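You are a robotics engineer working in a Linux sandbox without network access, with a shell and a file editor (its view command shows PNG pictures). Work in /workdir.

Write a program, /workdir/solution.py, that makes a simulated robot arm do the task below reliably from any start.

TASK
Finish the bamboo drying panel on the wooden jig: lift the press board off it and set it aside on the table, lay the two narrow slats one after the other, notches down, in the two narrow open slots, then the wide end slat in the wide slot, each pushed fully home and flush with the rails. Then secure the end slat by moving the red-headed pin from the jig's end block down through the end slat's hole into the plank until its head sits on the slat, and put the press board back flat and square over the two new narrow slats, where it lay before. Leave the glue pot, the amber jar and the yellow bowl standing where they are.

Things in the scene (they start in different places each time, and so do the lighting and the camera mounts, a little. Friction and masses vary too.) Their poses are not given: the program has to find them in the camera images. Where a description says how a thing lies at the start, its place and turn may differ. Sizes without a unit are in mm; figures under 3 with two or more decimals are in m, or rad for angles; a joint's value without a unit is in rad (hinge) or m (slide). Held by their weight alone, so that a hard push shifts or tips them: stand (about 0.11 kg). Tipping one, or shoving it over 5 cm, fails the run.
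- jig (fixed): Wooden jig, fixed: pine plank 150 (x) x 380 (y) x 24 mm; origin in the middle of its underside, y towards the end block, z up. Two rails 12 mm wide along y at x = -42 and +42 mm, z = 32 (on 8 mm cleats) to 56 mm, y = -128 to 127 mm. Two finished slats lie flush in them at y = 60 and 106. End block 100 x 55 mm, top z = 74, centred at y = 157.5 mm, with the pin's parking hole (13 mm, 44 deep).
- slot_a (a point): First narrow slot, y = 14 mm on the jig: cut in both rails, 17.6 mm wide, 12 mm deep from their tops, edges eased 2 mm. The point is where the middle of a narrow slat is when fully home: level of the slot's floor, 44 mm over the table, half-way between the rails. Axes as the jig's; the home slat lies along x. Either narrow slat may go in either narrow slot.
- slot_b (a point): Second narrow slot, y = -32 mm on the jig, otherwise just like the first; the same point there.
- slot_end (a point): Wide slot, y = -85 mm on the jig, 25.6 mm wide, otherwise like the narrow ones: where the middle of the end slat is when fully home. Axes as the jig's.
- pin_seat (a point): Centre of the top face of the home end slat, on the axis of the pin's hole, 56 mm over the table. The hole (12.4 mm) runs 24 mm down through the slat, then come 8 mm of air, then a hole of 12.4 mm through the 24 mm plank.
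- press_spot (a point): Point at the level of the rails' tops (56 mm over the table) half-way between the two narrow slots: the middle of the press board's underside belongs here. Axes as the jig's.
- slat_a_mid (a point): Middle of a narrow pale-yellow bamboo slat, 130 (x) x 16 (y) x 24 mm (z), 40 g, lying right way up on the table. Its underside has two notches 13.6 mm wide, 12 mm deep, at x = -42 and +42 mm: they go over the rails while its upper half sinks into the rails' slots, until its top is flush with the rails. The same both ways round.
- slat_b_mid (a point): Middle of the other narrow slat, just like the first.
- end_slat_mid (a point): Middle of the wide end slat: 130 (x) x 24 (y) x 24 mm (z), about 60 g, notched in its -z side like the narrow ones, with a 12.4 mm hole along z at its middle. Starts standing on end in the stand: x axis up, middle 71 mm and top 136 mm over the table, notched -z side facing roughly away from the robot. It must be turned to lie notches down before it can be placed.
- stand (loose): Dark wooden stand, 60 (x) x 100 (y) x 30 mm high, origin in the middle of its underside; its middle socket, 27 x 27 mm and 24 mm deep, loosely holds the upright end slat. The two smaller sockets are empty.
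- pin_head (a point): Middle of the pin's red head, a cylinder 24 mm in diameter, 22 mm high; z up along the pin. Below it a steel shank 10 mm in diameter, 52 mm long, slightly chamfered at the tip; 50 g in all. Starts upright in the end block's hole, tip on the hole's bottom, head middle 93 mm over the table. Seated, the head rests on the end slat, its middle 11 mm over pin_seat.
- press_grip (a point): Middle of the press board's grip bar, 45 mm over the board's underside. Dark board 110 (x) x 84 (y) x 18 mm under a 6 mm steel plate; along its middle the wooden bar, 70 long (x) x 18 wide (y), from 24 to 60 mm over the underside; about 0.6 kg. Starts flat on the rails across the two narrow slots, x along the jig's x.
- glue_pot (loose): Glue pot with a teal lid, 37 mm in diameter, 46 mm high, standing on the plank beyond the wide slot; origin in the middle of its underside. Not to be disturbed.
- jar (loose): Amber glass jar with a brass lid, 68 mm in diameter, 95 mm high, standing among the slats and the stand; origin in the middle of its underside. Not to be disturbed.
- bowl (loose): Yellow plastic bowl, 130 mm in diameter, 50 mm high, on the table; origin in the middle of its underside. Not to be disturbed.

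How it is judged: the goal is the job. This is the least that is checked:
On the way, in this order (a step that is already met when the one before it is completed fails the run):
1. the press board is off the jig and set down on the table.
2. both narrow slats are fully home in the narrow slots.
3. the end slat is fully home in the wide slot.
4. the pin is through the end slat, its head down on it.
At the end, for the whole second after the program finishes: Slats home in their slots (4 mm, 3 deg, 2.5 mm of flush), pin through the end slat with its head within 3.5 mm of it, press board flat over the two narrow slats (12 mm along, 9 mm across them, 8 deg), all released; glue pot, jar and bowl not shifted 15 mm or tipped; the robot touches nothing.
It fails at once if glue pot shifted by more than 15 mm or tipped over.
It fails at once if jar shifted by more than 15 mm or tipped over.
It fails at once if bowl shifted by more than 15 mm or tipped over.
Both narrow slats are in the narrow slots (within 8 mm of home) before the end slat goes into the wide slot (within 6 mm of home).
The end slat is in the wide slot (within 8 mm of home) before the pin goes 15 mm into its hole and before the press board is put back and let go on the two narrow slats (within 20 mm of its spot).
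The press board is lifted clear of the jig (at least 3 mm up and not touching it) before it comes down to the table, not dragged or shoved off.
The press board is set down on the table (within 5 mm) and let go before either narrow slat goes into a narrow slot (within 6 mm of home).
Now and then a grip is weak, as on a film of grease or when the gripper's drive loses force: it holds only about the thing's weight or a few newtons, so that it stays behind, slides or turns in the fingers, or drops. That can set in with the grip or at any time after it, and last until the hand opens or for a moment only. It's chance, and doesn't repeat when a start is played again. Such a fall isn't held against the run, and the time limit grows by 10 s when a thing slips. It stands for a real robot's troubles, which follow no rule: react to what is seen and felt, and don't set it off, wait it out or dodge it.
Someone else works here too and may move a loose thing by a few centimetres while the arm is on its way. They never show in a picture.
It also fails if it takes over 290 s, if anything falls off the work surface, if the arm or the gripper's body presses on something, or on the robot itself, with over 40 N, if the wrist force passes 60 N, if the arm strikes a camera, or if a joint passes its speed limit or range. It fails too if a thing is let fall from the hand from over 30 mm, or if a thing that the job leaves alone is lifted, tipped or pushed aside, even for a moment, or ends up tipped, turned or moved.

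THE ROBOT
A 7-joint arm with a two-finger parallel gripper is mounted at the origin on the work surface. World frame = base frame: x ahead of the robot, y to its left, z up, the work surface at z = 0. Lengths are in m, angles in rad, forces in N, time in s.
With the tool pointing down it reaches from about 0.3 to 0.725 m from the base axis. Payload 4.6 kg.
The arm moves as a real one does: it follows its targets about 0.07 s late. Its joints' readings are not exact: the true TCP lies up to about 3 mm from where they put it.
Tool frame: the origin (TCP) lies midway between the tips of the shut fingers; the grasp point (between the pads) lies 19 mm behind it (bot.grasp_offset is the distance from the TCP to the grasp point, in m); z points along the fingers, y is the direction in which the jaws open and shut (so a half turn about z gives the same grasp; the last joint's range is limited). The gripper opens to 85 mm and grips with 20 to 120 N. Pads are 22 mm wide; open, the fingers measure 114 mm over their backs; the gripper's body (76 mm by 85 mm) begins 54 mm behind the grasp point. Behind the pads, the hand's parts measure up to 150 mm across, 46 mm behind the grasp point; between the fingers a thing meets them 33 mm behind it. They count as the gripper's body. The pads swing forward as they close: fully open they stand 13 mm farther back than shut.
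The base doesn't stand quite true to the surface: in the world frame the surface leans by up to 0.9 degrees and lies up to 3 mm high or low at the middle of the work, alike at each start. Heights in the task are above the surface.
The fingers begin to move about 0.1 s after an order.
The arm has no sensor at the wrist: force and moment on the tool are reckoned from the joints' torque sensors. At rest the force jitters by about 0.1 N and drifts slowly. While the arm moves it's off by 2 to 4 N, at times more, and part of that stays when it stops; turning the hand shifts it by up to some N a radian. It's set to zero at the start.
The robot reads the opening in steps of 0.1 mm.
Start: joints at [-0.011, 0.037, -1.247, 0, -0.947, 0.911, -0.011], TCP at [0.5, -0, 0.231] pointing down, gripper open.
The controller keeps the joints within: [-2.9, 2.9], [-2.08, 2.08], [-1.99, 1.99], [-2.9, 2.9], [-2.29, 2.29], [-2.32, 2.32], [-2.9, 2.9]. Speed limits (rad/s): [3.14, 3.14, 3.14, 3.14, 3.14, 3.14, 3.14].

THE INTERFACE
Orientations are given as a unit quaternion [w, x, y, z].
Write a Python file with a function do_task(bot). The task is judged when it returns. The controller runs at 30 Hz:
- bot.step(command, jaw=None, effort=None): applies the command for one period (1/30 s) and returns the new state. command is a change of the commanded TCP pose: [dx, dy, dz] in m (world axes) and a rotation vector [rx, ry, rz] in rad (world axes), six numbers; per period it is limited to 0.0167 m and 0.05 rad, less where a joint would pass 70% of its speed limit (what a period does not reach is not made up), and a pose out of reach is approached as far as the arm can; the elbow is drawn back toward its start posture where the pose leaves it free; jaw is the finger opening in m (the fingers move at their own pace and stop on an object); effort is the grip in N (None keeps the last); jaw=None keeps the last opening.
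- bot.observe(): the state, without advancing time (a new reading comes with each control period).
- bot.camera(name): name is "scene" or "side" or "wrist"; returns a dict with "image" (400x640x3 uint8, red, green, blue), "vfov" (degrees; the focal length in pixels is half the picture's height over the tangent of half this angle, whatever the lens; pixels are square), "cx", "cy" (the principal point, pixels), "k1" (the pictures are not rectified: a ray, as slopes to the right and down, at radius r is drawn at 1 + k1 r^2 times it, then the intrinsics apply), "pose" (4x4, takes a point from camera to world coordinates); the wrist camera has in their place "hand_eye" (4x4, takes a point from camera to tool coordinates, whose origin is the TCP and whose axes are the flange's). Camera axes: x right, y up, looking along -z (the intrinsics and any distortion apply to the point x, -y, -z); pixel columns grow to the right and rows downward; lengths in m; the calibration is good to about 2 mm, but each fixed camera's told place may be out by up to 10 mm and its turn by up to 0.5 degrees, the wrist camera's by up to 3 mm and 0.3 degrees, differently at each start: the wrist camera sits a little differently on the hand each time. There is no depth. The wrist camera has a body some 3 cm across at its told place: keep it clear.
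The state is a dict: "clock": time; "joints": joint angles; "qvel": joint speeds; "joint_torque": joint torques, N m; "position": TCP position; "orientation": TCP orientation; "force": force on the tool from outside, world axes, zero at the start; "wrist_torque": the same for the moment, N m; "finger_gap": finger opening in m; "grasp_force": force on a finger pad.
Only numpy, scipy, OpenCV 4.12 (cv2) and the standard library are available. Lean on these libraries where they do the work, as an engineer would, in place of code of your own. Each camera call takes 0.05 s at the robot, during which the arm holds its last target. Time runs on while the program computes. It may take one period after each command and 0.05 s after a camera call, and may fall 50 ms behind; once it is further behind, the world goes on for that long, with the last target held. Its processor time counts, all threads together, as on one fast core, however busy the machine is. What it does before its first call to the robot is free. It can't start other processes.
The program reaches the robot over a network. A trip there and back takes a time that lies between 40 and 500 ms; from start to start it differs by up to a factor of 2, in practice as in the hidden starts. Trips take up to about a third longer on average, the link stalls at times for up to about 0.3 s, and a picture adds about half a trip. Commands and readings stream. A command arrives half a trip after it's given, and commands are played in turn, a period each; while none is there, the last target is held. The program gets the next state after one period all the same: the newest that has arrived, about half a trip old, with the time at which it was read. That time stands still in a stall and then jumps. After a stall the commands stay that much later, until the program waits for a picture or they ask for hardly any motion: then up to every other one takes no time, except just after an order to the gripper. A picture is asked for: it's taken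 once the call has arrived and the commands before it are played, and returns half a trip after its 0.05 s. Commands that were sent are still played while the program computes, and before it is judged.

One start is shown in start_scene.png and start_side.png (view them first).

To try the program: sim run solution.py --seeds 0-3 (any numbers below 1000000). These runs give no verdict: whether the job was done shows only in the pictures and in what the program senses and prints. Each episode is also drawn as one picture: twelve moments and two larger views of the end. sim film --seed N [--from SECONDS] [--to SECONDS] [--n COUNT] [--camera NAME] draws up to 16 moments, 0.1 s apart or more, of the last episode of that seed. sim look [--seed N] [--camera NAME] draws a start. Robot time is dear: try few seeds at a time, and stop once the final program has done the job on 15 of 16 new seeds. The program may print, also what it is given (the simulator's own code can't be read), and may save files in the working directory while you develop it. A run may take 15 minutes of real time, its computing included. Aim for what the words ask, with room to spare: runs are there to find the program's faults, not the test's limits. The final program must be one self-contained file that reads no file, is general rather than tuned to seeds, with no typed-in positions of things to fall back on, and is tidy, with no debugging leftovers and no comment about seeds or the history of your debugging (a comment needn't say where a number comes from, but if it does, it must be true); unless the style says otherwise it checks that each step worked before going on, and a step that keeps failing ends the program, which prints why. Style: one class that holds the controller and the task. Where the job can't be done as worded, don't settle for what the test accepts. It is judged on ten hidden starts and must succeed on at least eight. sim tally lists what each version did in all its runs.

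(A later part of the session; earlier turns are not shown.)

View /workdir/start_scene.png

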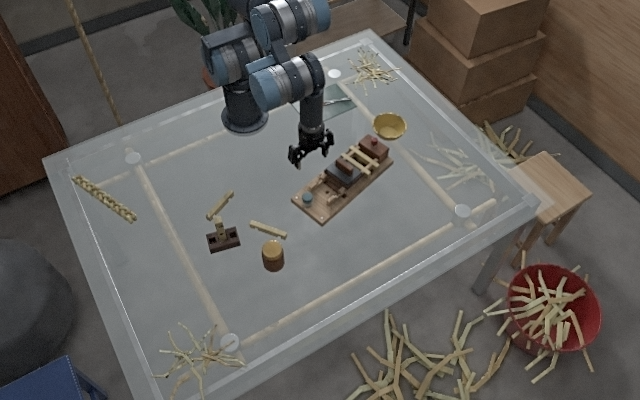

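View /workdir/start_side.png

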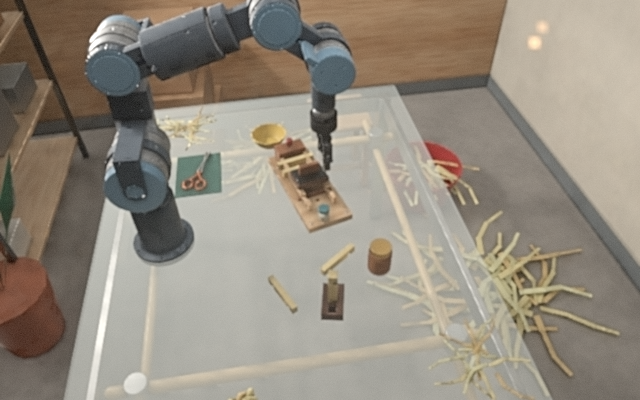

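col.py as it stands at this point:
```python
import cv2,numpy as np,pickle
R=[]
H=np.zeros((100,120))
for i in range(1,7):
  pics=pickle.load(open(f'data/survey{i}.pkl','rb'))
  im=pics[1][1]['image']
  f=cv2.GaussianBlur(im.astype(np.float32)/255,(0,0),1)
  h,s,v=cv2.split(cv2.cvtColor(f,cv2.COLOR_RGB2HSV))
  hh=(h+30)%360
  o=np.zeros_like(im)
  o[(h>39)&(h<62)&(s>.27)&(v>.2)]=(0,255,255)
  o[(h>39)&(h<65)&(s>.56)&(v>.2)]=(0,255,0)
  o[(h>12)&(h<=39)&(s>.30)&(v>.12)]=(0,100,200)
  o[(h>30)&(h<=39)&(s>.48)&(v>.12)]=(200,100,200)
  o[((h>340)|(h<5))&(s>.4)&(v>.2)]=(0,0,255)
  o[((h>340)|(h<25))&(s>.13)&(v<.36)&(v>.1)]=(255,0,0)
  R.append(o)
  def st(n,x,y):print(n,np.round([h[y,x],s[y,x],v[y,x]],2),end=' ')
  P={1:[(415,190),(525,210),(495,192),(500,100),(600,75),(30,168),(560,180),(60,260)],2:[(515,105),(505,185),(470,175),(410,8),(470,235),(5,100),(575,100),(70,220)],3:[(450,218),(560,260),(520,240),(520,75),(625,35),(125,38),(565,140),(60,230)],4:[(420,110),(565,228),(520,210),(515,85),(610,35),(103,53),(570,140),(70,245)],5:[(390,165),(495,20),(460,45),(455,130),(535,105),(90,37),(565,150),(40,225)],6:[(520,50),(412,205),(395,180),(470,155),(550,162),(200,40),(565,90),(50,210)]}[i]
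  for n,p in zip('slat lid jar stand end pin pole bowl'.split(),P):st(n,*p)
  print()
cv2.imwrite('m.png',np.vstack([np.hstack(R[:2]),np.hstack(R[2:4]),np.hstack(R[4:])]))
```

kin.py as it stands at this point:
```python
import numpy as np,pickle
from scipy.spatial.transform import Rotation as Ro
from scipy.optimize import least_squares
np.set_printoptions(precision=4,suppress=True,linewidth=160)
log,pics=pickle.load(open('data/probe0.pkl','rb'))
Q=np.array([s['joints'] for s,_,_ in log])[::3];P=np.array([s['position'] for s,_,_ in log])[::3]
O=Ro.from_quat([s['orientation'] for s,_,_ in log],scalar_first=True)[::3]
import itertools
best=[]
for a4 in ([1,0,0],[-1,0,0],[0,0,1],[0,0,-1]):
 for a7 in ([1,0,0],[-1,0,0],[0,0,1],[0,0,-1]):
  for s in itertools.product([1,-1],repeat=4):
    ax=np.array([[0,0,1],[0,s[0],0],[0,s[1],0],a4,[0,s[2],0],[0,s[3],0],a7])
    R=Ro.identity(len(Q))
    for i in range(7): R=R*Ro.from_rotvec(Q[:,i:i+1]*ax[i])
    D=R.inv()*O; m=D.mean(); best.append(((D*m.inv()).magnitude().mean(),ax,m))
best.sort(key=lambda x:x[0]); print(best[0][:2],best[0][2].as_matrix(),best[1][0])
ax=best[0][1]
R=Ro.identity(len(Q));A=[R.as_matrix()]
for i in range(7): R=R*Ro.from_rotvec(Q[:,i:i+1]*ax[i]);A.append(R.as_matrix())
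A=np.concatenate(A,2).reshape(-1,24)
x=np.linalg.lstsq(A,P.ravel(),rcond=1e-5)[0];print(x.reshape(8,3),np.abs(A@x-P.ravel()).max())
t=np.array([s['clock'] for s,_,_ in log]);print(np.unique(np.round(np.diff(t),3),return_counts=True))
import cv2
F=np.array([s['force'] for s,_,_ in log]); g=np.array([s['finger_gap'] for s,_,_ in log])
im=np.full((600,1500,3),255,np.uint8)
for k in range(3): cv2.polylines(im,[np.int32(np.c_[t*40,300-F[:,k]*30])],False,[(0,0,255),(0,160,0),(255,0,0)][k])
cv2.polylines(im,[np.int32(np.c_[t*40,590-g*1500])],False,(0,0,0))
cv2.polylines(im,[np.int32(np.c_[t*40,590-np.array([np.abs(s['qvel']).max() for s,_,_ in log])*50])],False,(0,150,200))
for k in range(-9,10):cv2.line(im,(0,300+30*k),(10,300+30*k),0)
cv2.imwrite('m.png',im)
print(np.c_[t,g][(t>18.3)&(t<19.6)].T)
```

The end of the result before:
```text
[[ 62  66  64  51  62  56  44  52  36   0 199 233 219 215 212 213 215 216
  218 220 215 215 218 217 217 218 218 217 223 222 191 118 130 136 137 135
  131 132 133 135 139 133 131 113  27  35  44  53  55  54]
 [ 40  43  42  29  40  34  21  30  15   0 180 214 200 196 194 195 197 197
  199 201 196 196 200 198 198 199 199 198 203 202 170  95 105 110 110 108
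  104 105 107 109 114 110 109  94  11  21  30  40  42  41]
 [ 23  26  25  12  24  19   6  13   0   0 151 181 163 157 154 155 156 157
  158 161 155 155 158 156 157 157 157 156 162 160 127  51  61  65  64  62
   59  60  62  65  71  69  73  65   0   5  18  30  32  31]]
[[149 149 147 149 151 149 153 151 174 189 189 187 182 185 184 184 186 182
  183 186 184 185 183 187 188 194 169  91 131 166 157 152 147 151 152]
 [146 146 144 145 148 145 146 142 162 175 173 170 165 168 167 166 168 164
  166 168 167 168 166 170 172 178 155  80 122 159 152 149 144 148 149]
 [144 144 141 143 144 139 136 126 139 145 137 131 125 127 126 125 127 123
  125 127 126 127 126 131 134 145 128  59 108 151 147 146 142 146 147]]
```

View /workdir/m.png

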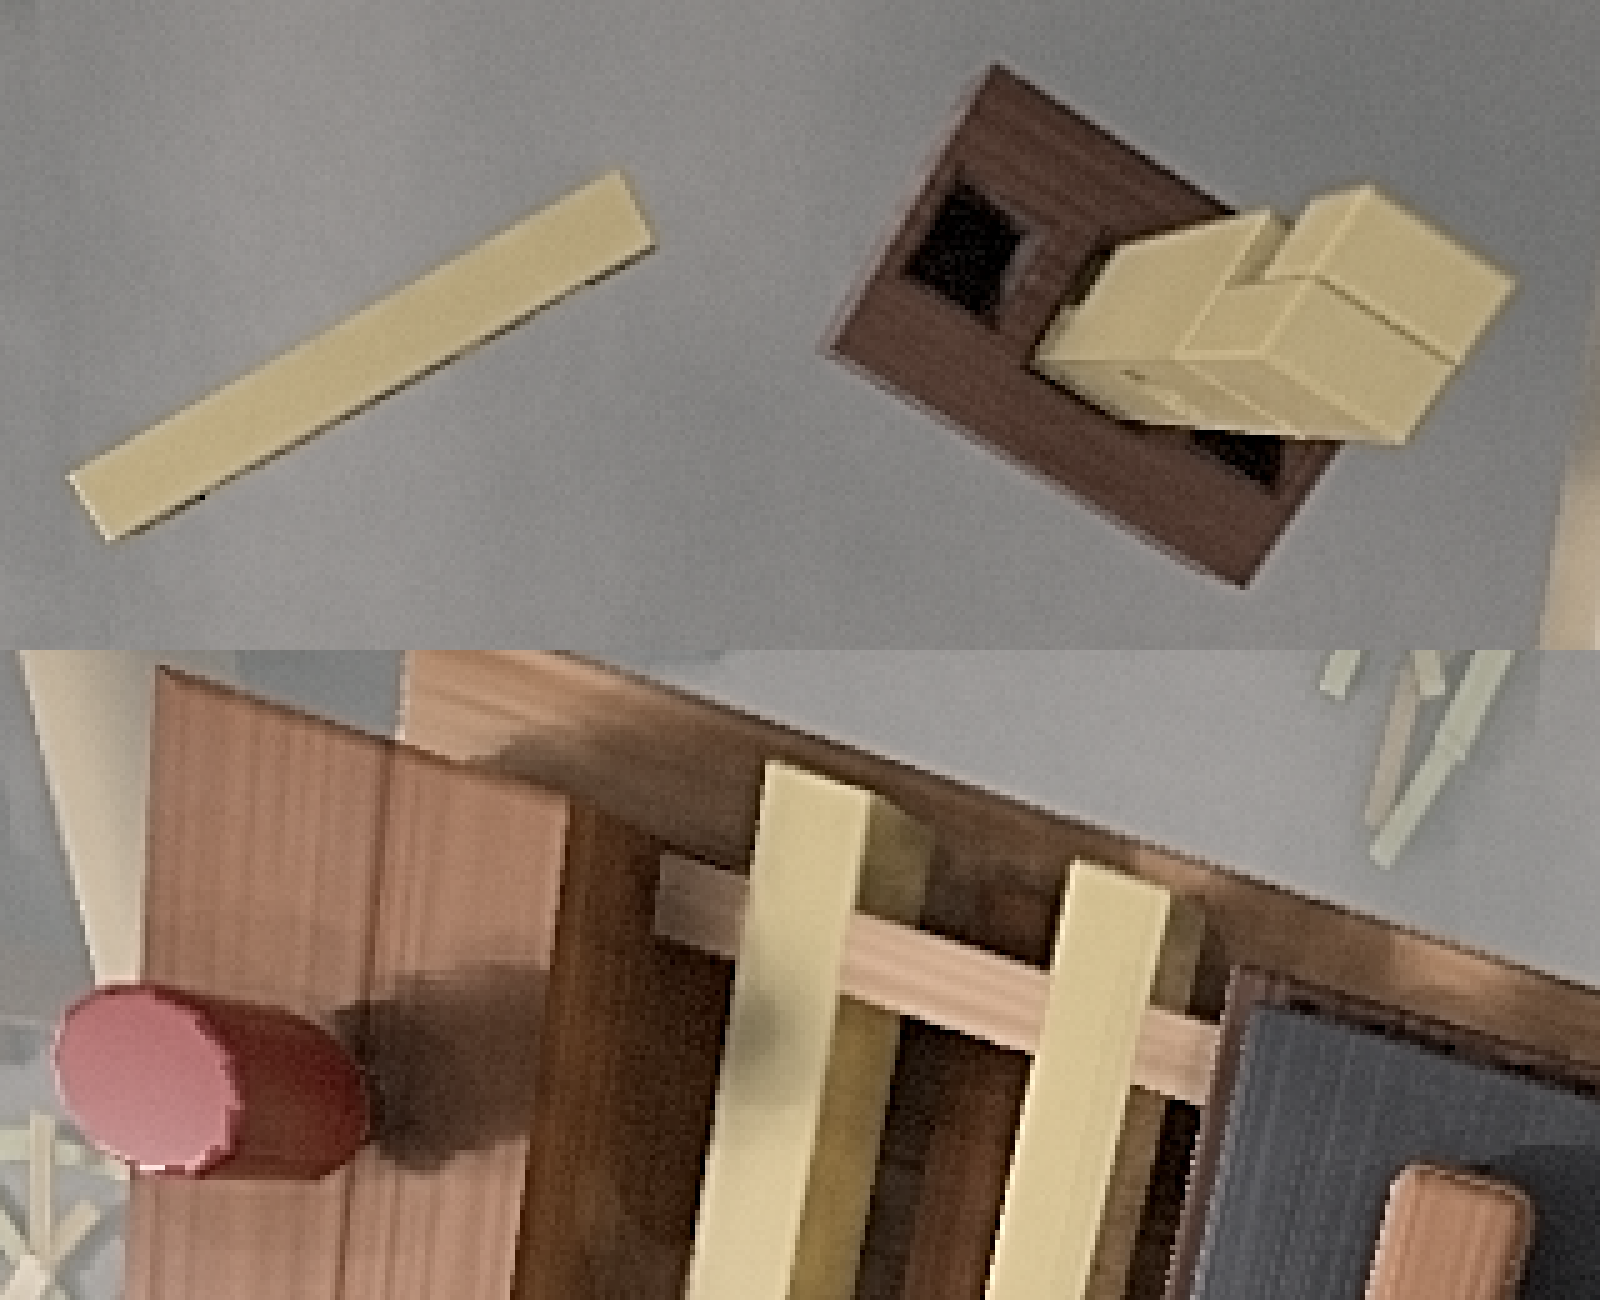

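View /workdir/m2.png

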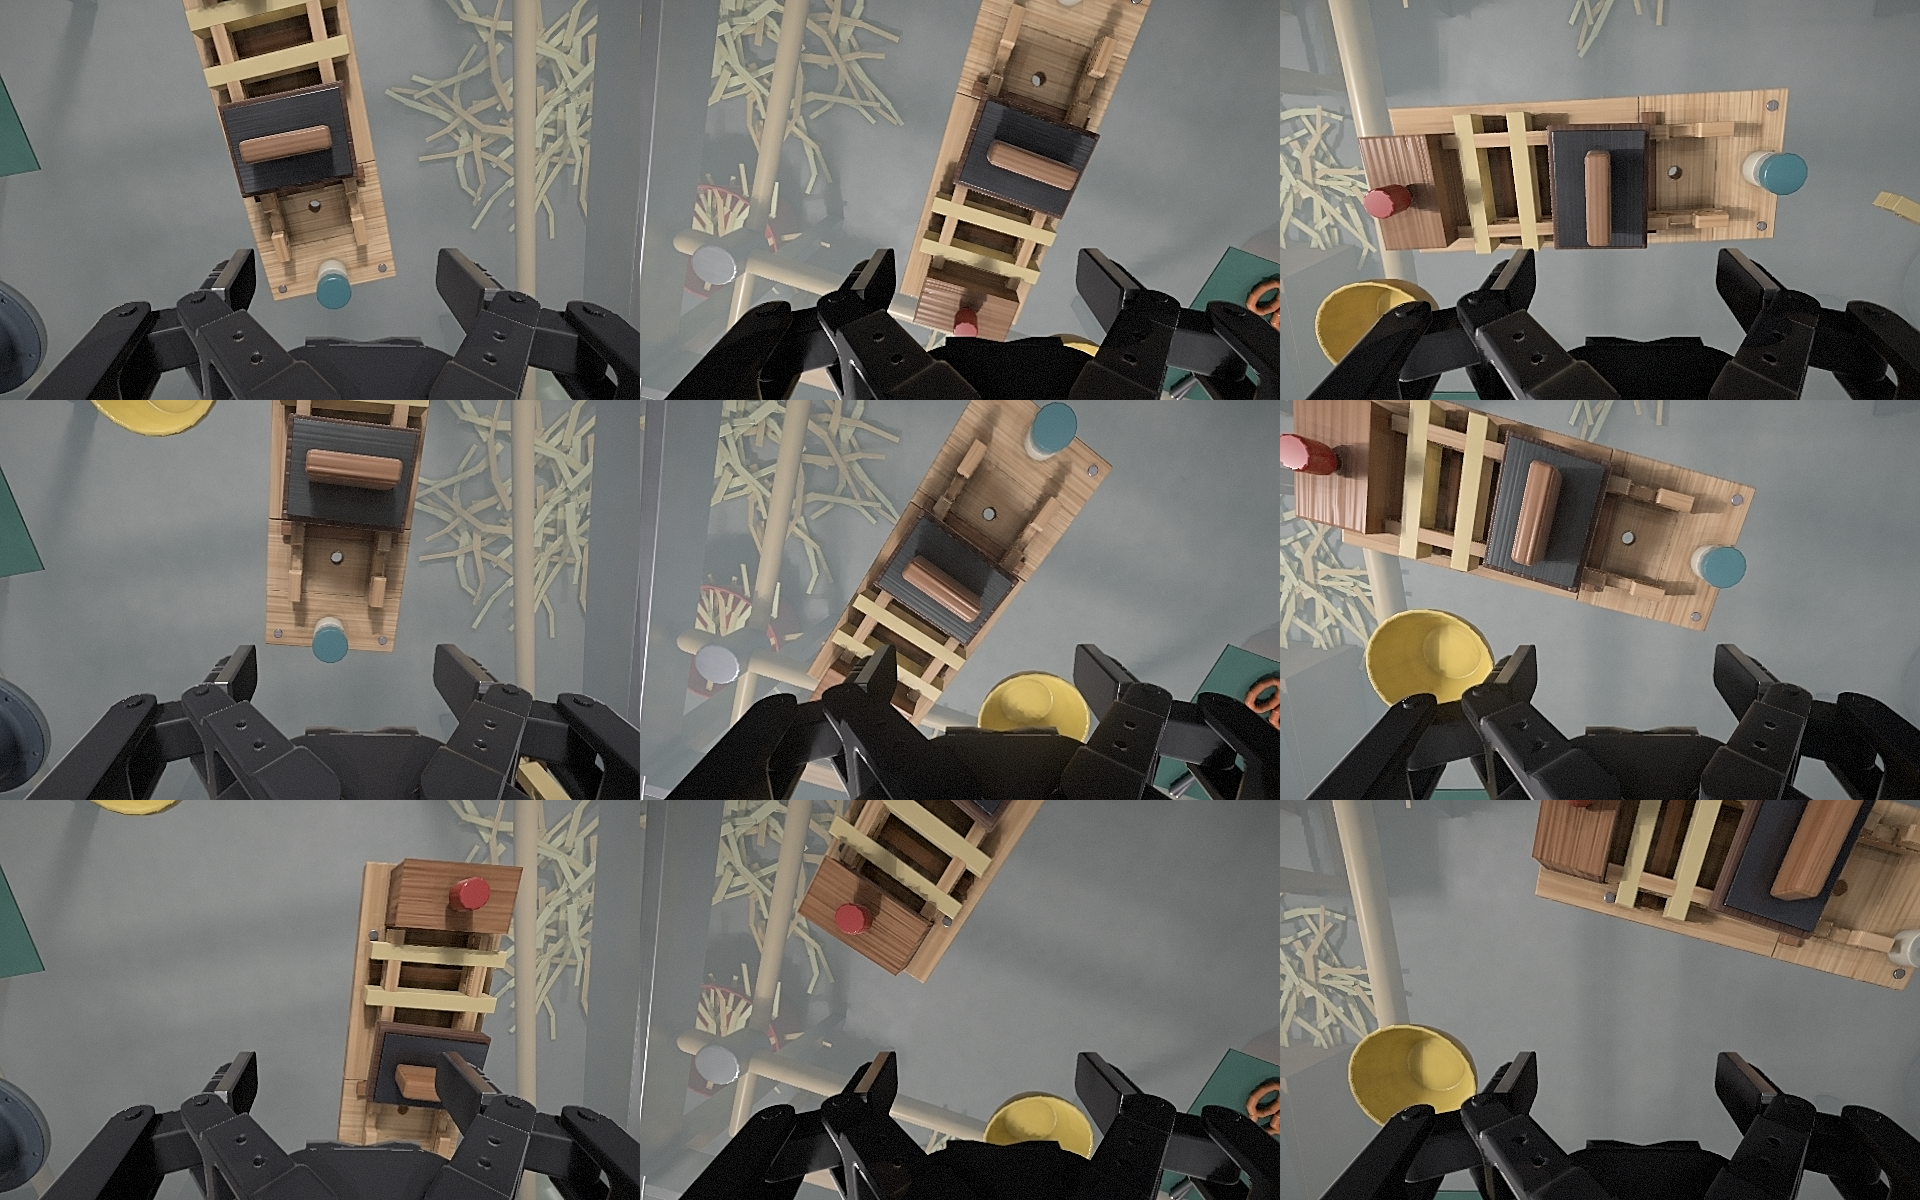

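```bash
cd /workdir; mkdir -p src; cat > src/a_head.py <<'E'
"""Finish the bamboo drying panel with one arm and its wrist camera.

Things are found by matching coloured outlines in top-down maps made from the
wrist pictures, then measured by fitting the edges of their models. A held thing
and the jig are measured in the same picture just before they are put together.

Lengths are in mm, angles in rad, forces in N. Poses are 4x4 matrices in the table
frame: the base frame, levelled to the work surface once the jig has been measured.
"""
from itertools import combinations, product
from types import SimpleNamespace

import cv2
import numpy as np
from scipy.ndimage import uniform_filter1d
from scipy.optimize import least_squares
from scipy.spatial.transform import Rotation, Slerp

cv2.setNumThreads(1)
DEG = np.pi / 180
RATE = 30


# ---------------------------------------------------------------- geometry

def pose(x=0.0, y=0.0, z=0.0, rx=0.0, ry=0.0, rz=0.0):
    """Pose from a position and a rotation vector."""
    matrix = np.eye(4)
    matrix[:3, :3] = Rotation.from_rotvec([rx, ry, rz]).as_matrix()
    matrix[:3, 3] = x, y, z
    return matrix


def inv(matrix):
    return np.linalg.inv(matrix)


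def apply(matrix, points):
    return np.asarray(points) @ matrix[:3, :3].T + matrix[:3, 3]


def difference(a, b):
    """Position and rotation vector of pose b as seen from pose a."""
    relative = inv(a) @ b
    return np.r_[relative[:3, 3], Rotation.from_matrix(relative[:3, :3]).as_rotvec()]


def heading(matrix):
    return np.arctan2(matrix[1, 0], matrix[0, 0])


def bearing(matrix):
    return np.arctan2(matrix[1, 3], matrix[0, 3])


def wrap(angle):
    return (angle + np.pi) % (2 * np.pi) - np.pi


def at_height(matrix, z):
    return pose(z=z - matrix[2, 3]) @ matrix


def box(x0, x1, y0, y1, z0, z1):
    return np.array([[x0, y0, z0], [x1, y1, z1]], float)


def corners(solid):
    return np.array(list(product(*solid.T)))


def box_distance(points, boxes):
    """Distance from each point to the nearest of the boxes, zero inside."""
    outside = np.maximum(boxes[:, None, 0] - points, points - boxes[:, None, 1])
    return np.linalg.norm(np.maximum(outside, 0), axis=2).min(axis=0)


def model(boxes=(), cylinders=(), spacing=4.0):
    """Points along the edges of a union of boxes and of (radius, z0, z1) cylinders.

    Each point has its edge's direction, the normals of the two faces that meet
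    there, and the widths of those faces. A cylinder's side has no width: it shows
    as an edge only where it is the outline.
    """
    axes, rows, solids = np.eye(3), [], list(boxes)
    for solid in boxes:
        size = solid[1] - solid[0]
        for (i, j), (a, b) in product(combinations(range(3), 2), product((0, 1), repeat=2)):
            k = 3 - i - j
            first, second = axes[i] * (2 * a - 1), axes[j] * (2 * b - 1)
            count = max(int(size[k] / spacing), 1)
            along = solid[0, k] + size[k] * (np.arange(count) + 0.5) / count
            points = axes[i] * solid[a, i] + axes[j] * solid[b, j] + along[:, None] * axes[k]
            nudge = 0.2 * (first - second)
            free = np.minimum(*(box_distance(points + n, np.array(boxes)) for n in (nudge, -nudge)))
            rows += [np.r_[p, axes[k], first, second, size[j], size[i]] for p in points[free > 0]]
    for radius, z0, z1 in cylinders:
        solids.append(box(*np.tile([-0.7 * radius, 0.7 * radius], 2), z0, z1))
        for angle in np.arange(0, 360, 12) * DEG:
            out, before, after = (pose(rz=angle + a * DEG)[:3, 0] for a in (0, -6, 6))
            tangent = np.cross(axes[2], out)
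            for z, sign in ((z0, -1), (z1, 1)):
                rows.append(np.r_[radius * out + z * axes[2], tangent, sign * axes[2], out,
                                  2 * radius, z1 - z0])
            rows += [np.r_[radius * out + z * axes[2], axes[2], before, after, 0, 0]
                     for z in np.arange(z0 + 1, z1, spacing / 2)]
    rows = np.array(rows)
    return SimpleNamespace(boxes=np.array(solids), points=rows[:, :3], tangents=rows[:, 3:6],
                           normals=rows[:, 6:12].reshape(-1, 2, 3), widths=rows[:, 12:])


# ---------------------------------------------------------------- the things

def slat_model(width):
    legs = [box(a, b, -width / 2, width / 2, -12, 0)
            for a, b in ((-65, -48.8), (-35.2, 35.2), (48.8, 65))]
    shape = model([box(-65, 65, -width / 2, width / 2, 0, 12)] + legs, spacing=2.5)
    shape.width = width
    return shape


def jig_model():
    boxes = [box(-75, 75, -190, 190, 0, 24), box(-50, 50, 130, 185, 24, 74)]
    boxes += [box(-65, 65, y - 8, y + 8, 32, 56) for y in (60, 106)]
    for x in (-42, 42):
        boxes.append(box(x - 6, x + 6, -128, 127, 32, 44))
        boxes += [box(x - 6, x + 6, a, b, 44, 56)
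                  for a, b in ((-128, -97.8), (-72.2, -40.8), (-23.2, 5.2), (22.8, 127))]
    return model(boxes)


JIG = jig_model()
NARROW_SLAT, END_SLAT = slat_model(16), slat_model(24)
BOARD = model([box(-55, 55, -42, 42, 0, 18), box(-52, 52, -39, 39, 18, 24),
               box(-35, 35, -9, 9, 24, 60)], spacing=3)
STAND = model([box(-30, 30, -50, 50, 0, 30)])
PIN = model(cylinders=[(12, -11, 11), (5, -63, -11)])
POT = model(cylinders=[(18.5, 0, 46)], spacing=20)
JAR = model(cylinders=[(34, 0, 95)], spacing=20)
BOWL = model(cylinders=[(65, 0, 50)], spacing=20)

# Places on the jig, and the end slat's place in the stand.
NARROW_SLOTS = (pose(0, 14, 44), pose(0, -32, 44))
WIDE_SLOT = pose(0, -85, 44)
PRESS_SPOT = pose(0, -9, 56)
PIN_PARKED = pose(0, 157.5, 93)
PIN_SEATED = pose(0, -85, 67)
IN_STAND = pose(z=71, ry=-90 * DEG)

# Colour classes as ranges of hue (degrees, from -60), saturation and value.
COLOURS = {
    "bamboo": ((37.5, 0.24, 0.22), (52, 0.47, 1)),
    "warm": ((-10, 0.22, 0.08), (55, 1, 1)),
    "brown": ((-10, 0.14, 0.07), (27, 1, 0.45)),
    "amber": ((24, 0.41, 0.15), (40, 1, 1)),
    "yellow": ((38, 0.45, 0.2), (65, 1, 1)),
    "red": ((-30, 0.2, 0.12), (10, 1, 1)),
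    "teal": ((165, 0.2, 0.15), (215, 1, 1)),
    "dark": ((-60, 0, 0), (300, 1, 0.36)),
}


def patch(colour, z, size, border=0, y=0, weight=1.0):
    """Part of a top view: a rectangle (x, y size) or a disc (diameter) of one colour at
    height z, around which a border of the given width lacks that colour."""
    return SimpleNamespace(colour=colour, z=z, size=np.atleast_1d(size) / 2, border=border,
                           y=y, weight=weight)


JIG_LOOK = [patch("warm", 24, (150, 380), 20, weight=0.7),
            patch("bamboo", 56, (130, 16), 12, y=60, weight=0.25),
            patch("bamboo", 56, (130, 16), 12, y=106, weight=0.25)]
STAND_LOOK = [patch("brown", 28, (60, 100), 12), patch("bamboo", 125, (24, 24), weight=0.3)]
JAR_LOOK = [patch("amber", 95, 66, 14, weight=0.7), patch("warm", 50, 66, 25, weight=0.5)]
BOWL_LOOK = [patch("yellow", 48, 128, 15)]
POT_LOOK = [patch("teal", 70, 37, 8)]

# How far a fitted pose may stray from its guess: x, y, z and the turns about them.
LYING = np.array([10, 10, 1, 0.3 * DEG, 0.3 * DEG, 10 * DEG])
LOOSE = np.array([10, 10, 10, 10 * DEG, 10 * DEG, 10 * DEG])
FIXED = np.array([1.5, 1.5, 1, 0.1 * DEG, 0.1 * DEG, 0.3 * DEG])
MOUNT = np.array([2, 2, 2, 0.2 * DEG, 0.2 * DEG, 0.2 * DEG])


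def hand_boxes(gap):
    """Boxes around the fingers and their links in the tool frame, at an opening."""
    tip = -13 * (gap / 85) ** 2
    half = gap / 2
    right = [box(-11, 11, half, half + 14.5, tip - 38, tip),
             box(-15, 15, half, half + 30, tip - 50, tip - 34),
             box(-19, 19, 0.45 * half, 63 + gap / 7, -90, tip - 47)]
    return np.array(right + [np.sort(b * [1, -1, 1], axis=0) for b in right])


E
cat > src/c_vision.py <<'E'
    # ------------------------------------------------------------ vision

    def make_view(self, picture, state):
        """A wrist picture with the pose it was taken from and the part the hand leaves free."""
        if self.hand_eye is None:
            self.hand_eye = picture["hand_eye"] @ pose(rx=np.pi)
            self.hand_eye[:3, 3] *= 1000
        image = picture["image"].astype(np.float32)
        height = image.shape[0]
        hsv = cv2.cvtColor(cv2.GaussianBlur(image / 255, (0, 0), 1), cv2.COLOR_RGB2HSV)
        hsv[..., 0] = (hsv[..., 0] + 60) % 360 - 60
        view = SimpleNamespace(
            focal=height / 2 / np.tan(picture["vfov"] * DEG / 2), k1=picture["k1"],
            centre=np.array([picture["cx"], picture["cy"]]), hsv=hsv, masks={},
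            tones=cv2.cvtColor(cv2.GaussianBlur(image, (0, 0), 0.6), cv2.COLOR_RGB2YCrCb),
            reading=self.base_pose(state), free=np.zeros(image.shape[:2], np.uint8))
        view.free[3:int(0.82 * height), 3:-3] = 1
        for solid in hand_boxes(1000 * state["finger_gap"]):
            outline = self.project(view, apply(inv(self.hand_eye), corners(solid)))
            cv2.fillConvexPoly(view.free, cv2.convexHull(np.int32(outline)), 0)
        view.free = cv2.erode(view.free, np.ones((5, 5), np.uint8))
        return view

    def tool_of(self, view):
        return self.level @ view.reading

    def camera_of(self, view):
        return self.tool_of(view) @ self.hand_eye

    @staticmethod
    def project(view, points):
        """Pixels of points given in the camera frame (x right, y down, z ahead)."""
        slopes = np.clip(points[..., :2] / np.maximum(points[..., 2:], 1), -3, 3)
        stretch = 1 + view.k1 * (slopes ** 2).sum(axis=-1, keepdims=True)
        return view.centre + view.focal * slopes * stretch

    @staticmethod
    def sample(image, pixels):
        return cv2.remap(image, np.float32(pixels), None, cv2.INTER_LINEAR)

    @staticmethod
    def mask(view, colour):
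        if colour not in view.masks:
            view.masks[colour] = np.float32(cv2.inRange(view.hsv, *COLOURS[colour]) > 0)
        return view.masks[colour]

    def top_view(self, views, colour, points):
        """Share of the views in which each point of a grid shows the colour."""
        shown, seen = 0.0, 0.0
        for view in views:
            pixels = self.project(view, apply(inv(self.camera_of(view)), points))
            free = self.sample(view.free, pixels)
            shown = shown + free * self.sample(self.mask(view, colour), pixels)
            seen = seen + free
        return np.float32(shown / np.maximum(seen, 1))

    def match(self, views, look, centre, reach, yaws, cell, allowed):
        """Best place and turn of a top view on a grid around a point, and its score."""
        rim = int(max(np.hypot(*np.resize(p.size, 2) + p.border) + p.y for p in look) / cell) + 1
        span = np.int32(np.resize(reach, 2) / cell) + rim
        grid = centre + cell * np.moveaxis(np.mgrid[-span[0]:span[0] + 1, -span[1]:span[1] + 1], 0, 2)
        maps = [self.top_view(views, p.colour, np.dstack([grid, np.full(grid.shape[:2], p.z)]))
                for p in look]
        places = grid[rim:-rim, rim:-rim]
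        barred = 0 if allowed is None else 10 * ~allowed(places.reshape(-1, 2)).reshape(places.shape[:2])
        window = cell * np.moveaxis(np.mgrid[-rim:rim + 1, -rim:rim + 1], 0, 2)
        best = (-np.inf, None)
        for yaw in yaws:
            local, score = window @ pose(rz=yaw)[:2, :2], -barred
            for part, seen in zip(look, maps):
                offset = np.abs(local - [0, part.y])
                if len(part.size) == 1:
                    outside = np.linalg.norm(offset, axis=2) - part.size
                else:
                    outside = (offset - part.size).max(axis=2)
                inner = np.clip(0.5 - outside / cell, 0, 1)
                ring = np.clip(0.5 - (outside - part.border) / cell, 0, 1) - inner
                kernel = np.float32(inner / inner.sum() - ring / max(ring.sum(), 1))
                score = score + part.weight * cv2.matchTemplate(seen, kernel, cv2.TM_CCORR)
            index = np.unravel_index(score.argmax(), score.shape)
            if score[index] > best[0]:
                best = (score[index], pose(*places[index], rz=yaw))
        return best[1], best[0]

    def locate(self, views, look, centre, reach, yaws=(0,), allowed=None):
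        """Coarse, then fine search for a thing: its pose on the table and a score up to about 1."""
        found, _ = self.match(views, look, centre, reach, yaws, 4.0, allowed)
        finer = heading(found) + np.linspace(-4, 4, 7) * DEG if len(yaws) > 1 else yaws
        return self.match(views, look, found[:2, 3], 8, finer, 2.0, None)

    @staticmethod
    def hidden(points, eye, boxes):
        """Whether a box lies between each point and the eye."""
        rays = eye - points
        rays[rays == 0] = 1e-9
        cuts = (boxes[:, :, None] + np.array([0.15, -0.15])[:, None, None] - points) / rays
        near, far = cuts.min(axis=1).max(axis=2), cuts.max(axis=1).min(axis=2)
        return ((near < far) & (far > 0) & (near < 1)).any(axis=0)

    def find_edges(self, view, shape, where, radius, others):
        """Search the picture across each visible edge point of a model, `radius` pixels each way."""
        camera = self.camera_of(view)
        to_camera = inv(camera) @ where
        eye = inv(to_camera)[:3, 3]
        facing = np.einsum("nfk,nk->nf", shape.normals, eye - shape.points) > 0
        keep = np.flatnonzero(np.where(shape.widths[:, 0] > 0, facing.any(1), facing.sum(1) == 1))
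        pixels = self.project(view, apply(to_camera, shape.points[keep]))
        keep = keep[self.sample(view.free, np.r_[pixels, [[0, 0]]][None])[0, :-1] > 0]
        for other, place in [(shape, where), *others]:
            points = apply(inv(place) @ where, shape.points[keep])
            keep = keep[~self.hidden(points, apply(inv(place), camera[:3, 3]), other.boxes)]

        points = shape.points[keep]
        pixels = self.project(view, apply(to_camera, points))
        along = self.project(view, apply(to_camera, points + shape.tangents[keep])) - pixels
        length = np.linalg.norm(along, axis=1)
        along /= np.maximum(length, 1e-6)[:, None]
        across = along @ [[0, 1], [-1, 0]]
        far_sides = points[:, None] - shape.normals[keep, ::-1] * shape.widths[keep, :, None]
        widths = self.project(view, apply(to_camera, far_sides)) - pixels[:, None]
        widths = np.abs(np.einsum("nfk,nk->nf", widths, across)) * facing[keep]
        usable = (length > 0.25) & ((widths.max(axis=1) > 4) | (shape.widths[keep, 0] == 0))
        if not usable.any():
            return None
        points, pixels, along, across, widths = (a[usable] for a in (points, pixels, along, across, widths))

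        steps = np.arange(-radius - 1, radius + 1.1, 0.5)
        lines = pixels[:, None] + steps[:, None] * across[:, None]
        tones = sum(self.sample(view.tones, lines + t * along[:, None]) for t in (-1.2, 0, 1.2)) / 3
        slope = np.linalg.norm((tones[:, 2:] - tones[:, :-2]) * [1, 2.5, 2.5], axis=2)
        left, middle, right, steps = slope[:, :-2], slope[:, 1:-1], slope[:, 2:], steps[2:-2]
        merit = (middle >= left) * (middle > right) * (middle > 4) * np.sqrt(middle)
        best = (merit * np.exp(-0.7 * (steps / radius) ** 2)).argmax(axis=1)
        pick = np.arange(len(best)), best
        found = merit[pick] > 0
        bend = np.minimum(left[pick] - 2 * middle[pick] + right[pick], -1e-6)
        shift = steps[best] + 0.25 * (left[pick] - right[pick]) / bend
        # A face seen nearly edge-on puts a second edge right beside the one looked for.
        sliver = np.where(widths.min(axis=1) < 4, widths.min(axis=1), 0)
        noise = np.sqrt(0.3 ** 2 + (0.4 * sliver) ** 2 + (4 / np.maximum(middle[pick], 1)) ** 2)
        return SimpleNamespace(
            view=view, visible=len(points), points=points[found], across=across[found],
            pixels=(pixels + shift[:, None] * across)[found], noise=noise[found], shift=shift[found])

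    def fit(self, views, shape, guess, spread, radii=(8, 5, 3, 2), others=(), calibrate=False):
        """Pose that puts a model's edges on those in the views, and the share that agree.

        With `calibrate`, the wrist camera's place on the hand is fitted along with it.
        """
        mount = self.hand_eye
        scale = np.r_[spread, MOUNT] if calibrate else spread
        values = np.zeros(len(scale))

        def unpack(x):
            x = x * scale
            return guess @ pose(*x[:6]), mount @ pose(*x[6:])

        def residuals(x, edges, tolerance):
            where, hand_eye = unpack(x)
            errors = []
            for e in edges:
                to_camera = inv(self.tool_of(e.view) @ hand_eye) @ where
                miss = self.project(e.view, apply(to_camera, e.points)) - e.pixels
                miss = (miss * e.across).sum(axis=1)
                # Neighbouring points share their errors, so each counts for a third.
                errors.append(miss / (3 * e.noise) / np.sqrt(1 + (miss / tolerance) ** 2))
            return np.concatenate(errors + [x])

        def measure(radius):
            found = (self.find_edges(v, shape, unpack(values)[0], radius, others) for v in views)
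            return [e for e in found if e is not None]

        for radius in radii:
            values = least_squares(residuals, values, args=(measure(radius), radius / 2.5),
                                   method="lm", xtol=1e-3, ftol=1e-3).x
            self.hand_eye = unpack(values)[1]
        edges = measure(2)
        agree = sum((np.abs(e.shift) < 1).sum() for e in edges)
        return unpack(values)[0], agree / max(sum(e.visible for e in edges), 30)

    @staticmethod
    def base_pose(state):
        turn = Rotation.from_quat(state["orientation"], scalar_first=True)
        return pose(*1000 * np.asarray(state["position"]), *turn.as_rotvec())

E
cat > t1.py <<'E'
import pickle,time,sys
exec(open('src/a_head.py').read()+'class V:\n    hand_eye=None\n    level=np.eye(4)\n'+open('src/c_vision.py').read())
np.set_printoptions(precision=2,suppress=True,linewidth=170)
def draw(b,v,img,items,S=2):
    o=cv2.resize(img[...,::-1],None,fx=S,fy=S,interpolation=cv2.INTER_CUBIC)
    cs,_=cv2.findContours(cv2.resize(v.free,None,fx=S,fy=S),cv2.RETR_LIST,cv2.CHAIN_APPROX_NONE);cv2.drawContours(o,cs,-1,(255,0,255))
    for sh,T in items:
        e=b.find_edges(v,sh,T,2,[i for i in items if i[1] is not T])
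        if e is None: continue
        for p,s in zip(b.project(v,apply(inv(b.camera_of(v))@T,e.points)),e.shift):
            cv2.circle(o,np.int32(np.round((p+.5)*S-.5)),1,(0,255,0) if abs(s)<.5 else (255,100,0) if abs(s)<1 else (0,0,255),-1)
    return o
def vec(T): d=difference(np.eye(4),T); return np.r_[d[:3],d[3:]/DEG]
if __name__=='__main__':
  for i in range(0,7):
    pics=pickle.load(open(f'data/survey{i}.pkl','rb')) if i else pickle.load(open('data/probe0.pkl','rb'))[1][2:10]
    b=V(); t=time.process_time(); vs=[b.make_view(c,s) for n,c,s in pics]; H=b.hand_eye
    C=np.array([500,0]);Rr=(280,450)
    J,sc=b.locate(vs[:4],JIG_LOOK,C,Rr,np.arange(0,360,6)*DEG); t1=time.process_time()
    J2,q=b.fit(vs,JIG,J,np.r_[5,5,5,DEG,DEG,3*DEG],radii=(8,5,3,2,2),others=[(BOARD,J@PRESS_SPOT)],calibrate=True);t2=time.process_time()
    d=difference(H,b.hand_eye)
    print(i,'jig',vec(J),sc,vec(J2),q,'he',b.hand_eye[:3,3]-H[:3,3],d[3:]/DEG,t1-t,t2-t1)
    for v in vs[2:]:
        T,q=b.fit([v],JIG,J2,FIXED,(3,2),[(BOARD,J2@PRESS_SPOT)]);print('   ',vec(inv(J2)@T),round(q,2))
    B,q=b.fit(vs[2:],BOARD,J2@PRESS_SPOT,LYING); print('  board',vec(inv(J2)@B),q)
    P,q=b.fit(vs[2:],PIN,J2@PIN_PARKED,LYING,(4,2)); print('  pin',vec(inv(J2)@P),q)
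    off=lambda p: box_distance(apply(inv(J2),np.c_[p,np.zeros(len(p))]),JIG.boxes[:1])>10
    Y=np.arange(0,180,6)*DEG
    for n,l,y in(('stand',STAND_LOOK,Y),('jar',JAR_LOOK,(0,)),('bowl',BOWL_LOOK,(0,))):
        T,sc=b.locate(vs[:3],l,C,Rr,y,off);print('  ',n,vec(T),round(sc,2))
    T,sc=b.locate(vs,POT_LOOK,J2[:2,3],200);print('   pot',vec(inv(J2)@T),sc)
    got=[]
    for k in range(3):
        T,sc=b.locate(vs[:3],[patch('bamboo',20,(130,16),14)],C,Rr,Y,lambda p:off(p)&np.all([np.linalg.norm(p-g[:2,3],axis=1)>45 for g in got],axis=0));got.append(T)
        T2,q=b.fit(vs[:3],NARROW_SLAT,T@pose(z=12),np.r_[5,5,5,DEG,DEG,5*DEG],(4,3,2));print('   slat',vec(T),round(sc,2),vec(T2),round(q,2))
    if i==0: cv2.imwrite('m.png',np.vstack([draw(b,vs[k],pics[k][1]['image'],[(JIG,J2),(BOARD,B),(PIN,P)],2) for k in (3,6)]))
E
python3 t1.py
```

View /workdir/m.png

```text
0 jig [484.   180.     0.     0.     0.   -16.67] 0.83220404 [486.65 181.6   -1.14  -0.94   0.57 -16.72] 0.9047380295813487 he [ 2.95 -2.25 -0.21] [0.01 0.41 0.22] 0.62351537 0.3354805300000001
    [ 0.13 -0.42 -0.47  0.03 -0.   -0.01] 0.93
    [ 0.07  0.15 -0.33  0.06  0.03  0.02] 0.96
    [-0.15 -0.1   0.46  0.03 -0.02 -0.08] 0.93
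    [-0.04  0.48 -0.56  0.04  0.05  0.03] 0.88
    [-0.04  0.13 -0.37  0.05  0.03  0.02] 0.96
    [-0.41  1.44 -1.01  0.05  0.02 -0.1 ] 0.85
  board [ 2.57 -6.07 54.91  0.25 -0.23  1.37] 0.7815013404825737
  pin [  0.17 157.6   93.03  -0.01   0.03  -0.07] 0.44412607449856734
   stand [ 526.   -276.      0.      0.      0.    151.33] 0.7
   jar [ 416. -390.    0.    0.    0.    0.] 0.74
   bowl [346. 402.   0.   0.   0.   0.] 0.57
   pot [ -48.03 -166.86   -2.16    0.94   -0.57   16.72] 0.83362794
   slat [ 518.   -138.      0.      0.      0.    117.33] 0.87 [ 517.19 -136.71   15.67   -0.04    0.27  117.38] 0.95
   slat [ 364.   -274.      0.      0.      0.    153.33] 0.67 [ 361.68 -277.27    3.59    0.35   -0.69  152.8 ] 0.54
   slat [ 500.   -104.      0.      0.      0.    117.33] 0.6 [ 499.14 -101.87   15.45   -0.07    0.12  117.36] 0.6
1 jig [470.   184.     0.     0.     0.     2.67] 0.8941658 [471.45 183.82  -1.25  -0.73   0.81   2.75] 0.9170506912442397 he [ 1.59 -1.24 -0.18] [-0.03  0.29  0.12] 0.5960335590000003 0.2328519899999999
    [ 0.09 -0.42 -0.27 -0.02 -0.01 -0.01] 0.95
    [-0.04  0.1  -0.39  0.01 -0.05  0.01] 0.9
    [ 0.04 -0.01  0.27  0.06  0.01  0.05] 0.93
    [-0.04 -0.06  0.04  0.03  0.02 -0.02] 0.94
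  board [-3.21 -9.88 55.3   0.24 -0.12 -1.9 ] 0.7467637540453075
  pin [ -0.3  158.09  93.77   0.01  -0.13   2.36] 0.6036363636363636
   stand [ 572.   -334.      0.      0.      0.     -1.33] 0.8
   jar [ 414. -310.    0.    0.    0.    0.] 0.83
   bowl [304. 408.   0.   0.   0.   0.] 0.88
   pot [   1.92 -168.29   -0.81    0.73   -0.81   -2.75] 0.68993765
   slat [ 418. -188.    0.    0.    0.   66.] 0.86 [ 418.56 -186.21   17.55   -0.42    0.75   65.62] 0.96
   slat [ 500.   -456.      0.      0.      0.     88.67] 0.79 [ 499.92 -456.49   11.97    0.26    0.25   88.37] 0.91
   slat [ 434. -152.    0.    0.    0.   66.] 0.59 [ 436.72 -146.31   16.42   -0.42    0.23   65.6 ] 0.58
2 jig [530.   228.     0.     0.     0.   -14.67] 0.6729872 [530.76 228.67  -5.34  -0.85   0.51 -14.5 ] 0.9096405777628485 he [ 1.2  -0.62 -0.87] [-0.02  0.16  0.22] 0.5856395399999998 0.2269881500000004
    [ 0.16 -0.25 -0.24  0.05  0.01 -0.02] 0.92
    [-0.09  0.23 -0.21  0.04 -0.03 -0.04] 0.91
    [0.02 0.12 0.12 0.04 0.02 0.04] 0.89
    [-0.02 -0.05  0.02  0.05  0.01 -0.  ] 0.89
  board [  0.79 -10.03  54.78  -0.57  -0.13  -1.88] 0.6243305279265493
  pin [  0.13 158.21  93.54  -0.     0.02   1.54] 0.5504587155963303
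   stand [ 668.   -154.      0.      0.      0.     28.67] 0.22
   jar [ 444. -274.    0.    0.    0.    0.] 0.84
   bowl [382. 344.   0.   0.   0.   0.] 0.84
   pot [  -2.08 -167.92    2.68    0.85   -0.51   14.5 ] 0.73975855
   slat [ 546.   -324.      0.      0.      0.     43.33] 0.81 [ 545.25 -323.3    14.86   -0.52    0.19   43.65] 0.88
   slat [ 346.   -284.      0.      0.      0.    112.67] 0.79 [ 345.94 -281.83   19.45    1.31    0.63  112.21] 0.93
   slat [ 520.   -348.      0.      0.      0.     43.33] 0.55 [ 523.74 -343.81   14.92   -0.35    0.08   43.64] 0.6
3 jig [576.    34.     0.     0.     0.   -14.67] 0.89322865 [579.07  34.83  -1.72  -0.77   0.34 -14.16] 0.912110030191211 he [ 3.68 -1.32 -0.26] [-0.05  0.12 -0.09] 0.6072069100000004 0.2245279499999997
    [ 0.4  -0.75 -0.79 -0.03  0.03 -0.02] 0.91
    [-0.17  0.07  0.12  0.01  0.03 -0.01] 0.94
    [ 0.16  0.07 -0.61 -0.01  0.02  0.  ] 0.93
    [-0.01 -0.05 -0.06 -0.01 -0.01 -0.02] 0.92
  board [ 2.38 -9.14 51.66 -0.32  0.01 -2.49] 0.7271727172717272
  pin [  0.44 158.16  92.53   0.03  -0.05   1.55] 0.6287625418060201
   stand [ 608.   -350.      0.      0.      0.    175.33] 0.75
   jar [ 342. -370.    0.    0.    0.    0.] 0.73
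   bowl [368. 364.   0.   0.   0.   0.] 0.88
   pot [ -34.08 -167.43   -0.77    0.77   -0.34   14.16] 0.79140246
   slat [ 376.   -246.      0.      0.      0.     62.67] 0.86 [ 375.46 -246.19   16.97   -0.13    0.59   62.5 ] 0.93
   slat [ 462.   -338.      0.      0.      0.    163.33] 0.79 [ 462.5  -337.69   18.61    0.59    2.84  162.87] 0.87
   slat [ 394. -212.    0.    0.    0.   62.] 0.59 [ 394.4  -210.     16.06   -0.34    0.34   62.55] 0.59
4 jig [638.    62.     0.     0.     0.    14.67] 0.86277866 [642.86  60.91  -1.37  -0.59   0.82  15.44] 0.8645369995956328 he [ 2.38  1.34 -0.2 ] [0.03 0.18 0.09] 0.619976919 0.22433113000000038
    [ 0.05 -0.12 -0.03  0.05  0.03 -0.01] 0.9
    [ 0.08 -0.02 -0.05 -0.03 -0.02  0.  ] 0.84
    [ 0.04 -0.02 -0.2  -0.    0.04 -0.03] 0.92
    [-0.71 -0.1  -0.03 -0.02  0.04 -0.18] 0.87
  board [ -1.46 -10.31  53.18   0.11   0.02  -0.29] 0.6654275092936803
  pin [  0.2  157.7   92.74   0.02   0.04  -1.05] 0.43343653250773995
   stand [ 610. -342.    0.    0.    0.   24.] 0.77
   jar [ 388. -364.    0.    0.    0.    0.] 0.78
   bowl [338. 346.   0.   0.   0.   0.] 0.86
   pot [-255.85 -145.11   -3.8     0.59   -0.82  -15.44] 0.0
   slat [ 440.   -110.      0.      0.      0.     67.33] 0.83 [ 439.82 -111.26   15.88   -0.37    0.98   66.74] 0.95
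   slat [ 540.   -190.      0.      0.      0.     61.33] 0.81 [ 540.12 -190.1    16.06   -0.58    0.63   61.4 ] 0.97
   slat [ 424.   -148.      0.      0.      0.     67.33] 0.56 [ 427.81 -139.42   16.47   -0.44    0.1    66.56] 0.65
5 jig [594.    74.     0.     0.     0.    -7.33] 0.90398407 [593.92  72.96  -2.85  -0.76   0.72  -7.48] 0.8707482993197279 he [-0.74 -1.67 -0.44] [-0.03  0.18 -0.09] 0.6046654599999997 0.2192614499999994
    [ 0.2  -0.23  0.08  0.09  0.01  0.03] 0.87
    [ 0.07  0.05 -0.11 -0.02 -0.02 -0.01] 0.83
    [ 0.03 -0.02  0.06 -0.02  0.04  0.01] 0.9
    [-0.14 -0.08 -0.06  0.01 -0.01 -0.05] 0.81
  board [ -2.19 -11.55  52.49   0.05   0.58  -2.83] 0.590285110876452
  pin [  0.28 157.75  92.49   0.05   0.16  -0.1 ] 0.5504885993485342
   stand [ 538. -274.    0.    0.    0.   12.] 0.77
   jar [ 630. -236.    0.    0.    0.    0.] 0.82
   bowl [362. 384.   0.   0.   0.   0.] 0.9
   pot [ -26.53 -166.89    0.2     0.76   -0.72    7.48] 0.7496061
   slat [ 458.   -140.      0.      0.      0.    151.33] 0.82 [ 458.63 -139.46   14.66    1.01    2.76  150.89] 0.98
   slat [ 392.   -402.      0.      0.      0.     44.67] 0.81 [ 393.15 -401.2    16.64   -0.21    0.46   44.68] 0.97
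   slat [ 418.   -376.      0.      0.      0.     45.33] 0.58 [ 414.44 -380.12   16.14   -0.06    0.41   44.62] 0.66
6 jig [674.     2.     0.     0.     0.    -4.67] 0.8181869 [677.94   0.18   0.05  -0.63   0.43  -4.47] 0.8512092534174553 he [ 1.18 -1.94  0.  ] [0.08 0.23 0.17] 0.6021367699999995 0.1814074399999992
    [ 0.28 -0.47 -0.44  0.01 -0.01 -0.04] 0.8
    [ 0.08 -0.03 -0.08 -0.01 -0.   -0.  ] 0.92
    [ 0.21 -0.02 -0.63  0.   -0.01 -0.04] 0.93
    [-0.   -0.15 -0.18 -0.    0.02 -0.02] 0.94
  board [ 0.16 -8.57 57.09  0.07 -0.33 -0.83] 0.6013745704467354
  pin [ -0.07 158.3   92.53  -0.06  -0.01  -1.26] 0.5148936170212766
   stand [ 476.   -300.      0.      0.      0.    163.33] 0.79
   jar [ 418. -156.    0.    0.    0.    0.] 0.82
   bowl [392. 372.   0.   0.   0.   0.] 0.86
   pot [-191.14 -223.56   -3.94    0.63   -0.43    4.47] 0.0
   slat [ 614. -312.    0.    0.    0.  156.] 0.81 [ 611.43 -310.68   17.57    0.33    0.07  155.92] 0.95
   slat [ 320.   -382.      0.      0.      0.     93.33] 0.78 [ 322.22 -379.24   22.13    0.17    0.3    94.31] 0.97
   slat [ 648. -328.    0.    0.    0.  156.] 0.54 [ 646.65 -326.42   17.36    0.23    0.01  155.89] 0.84
```

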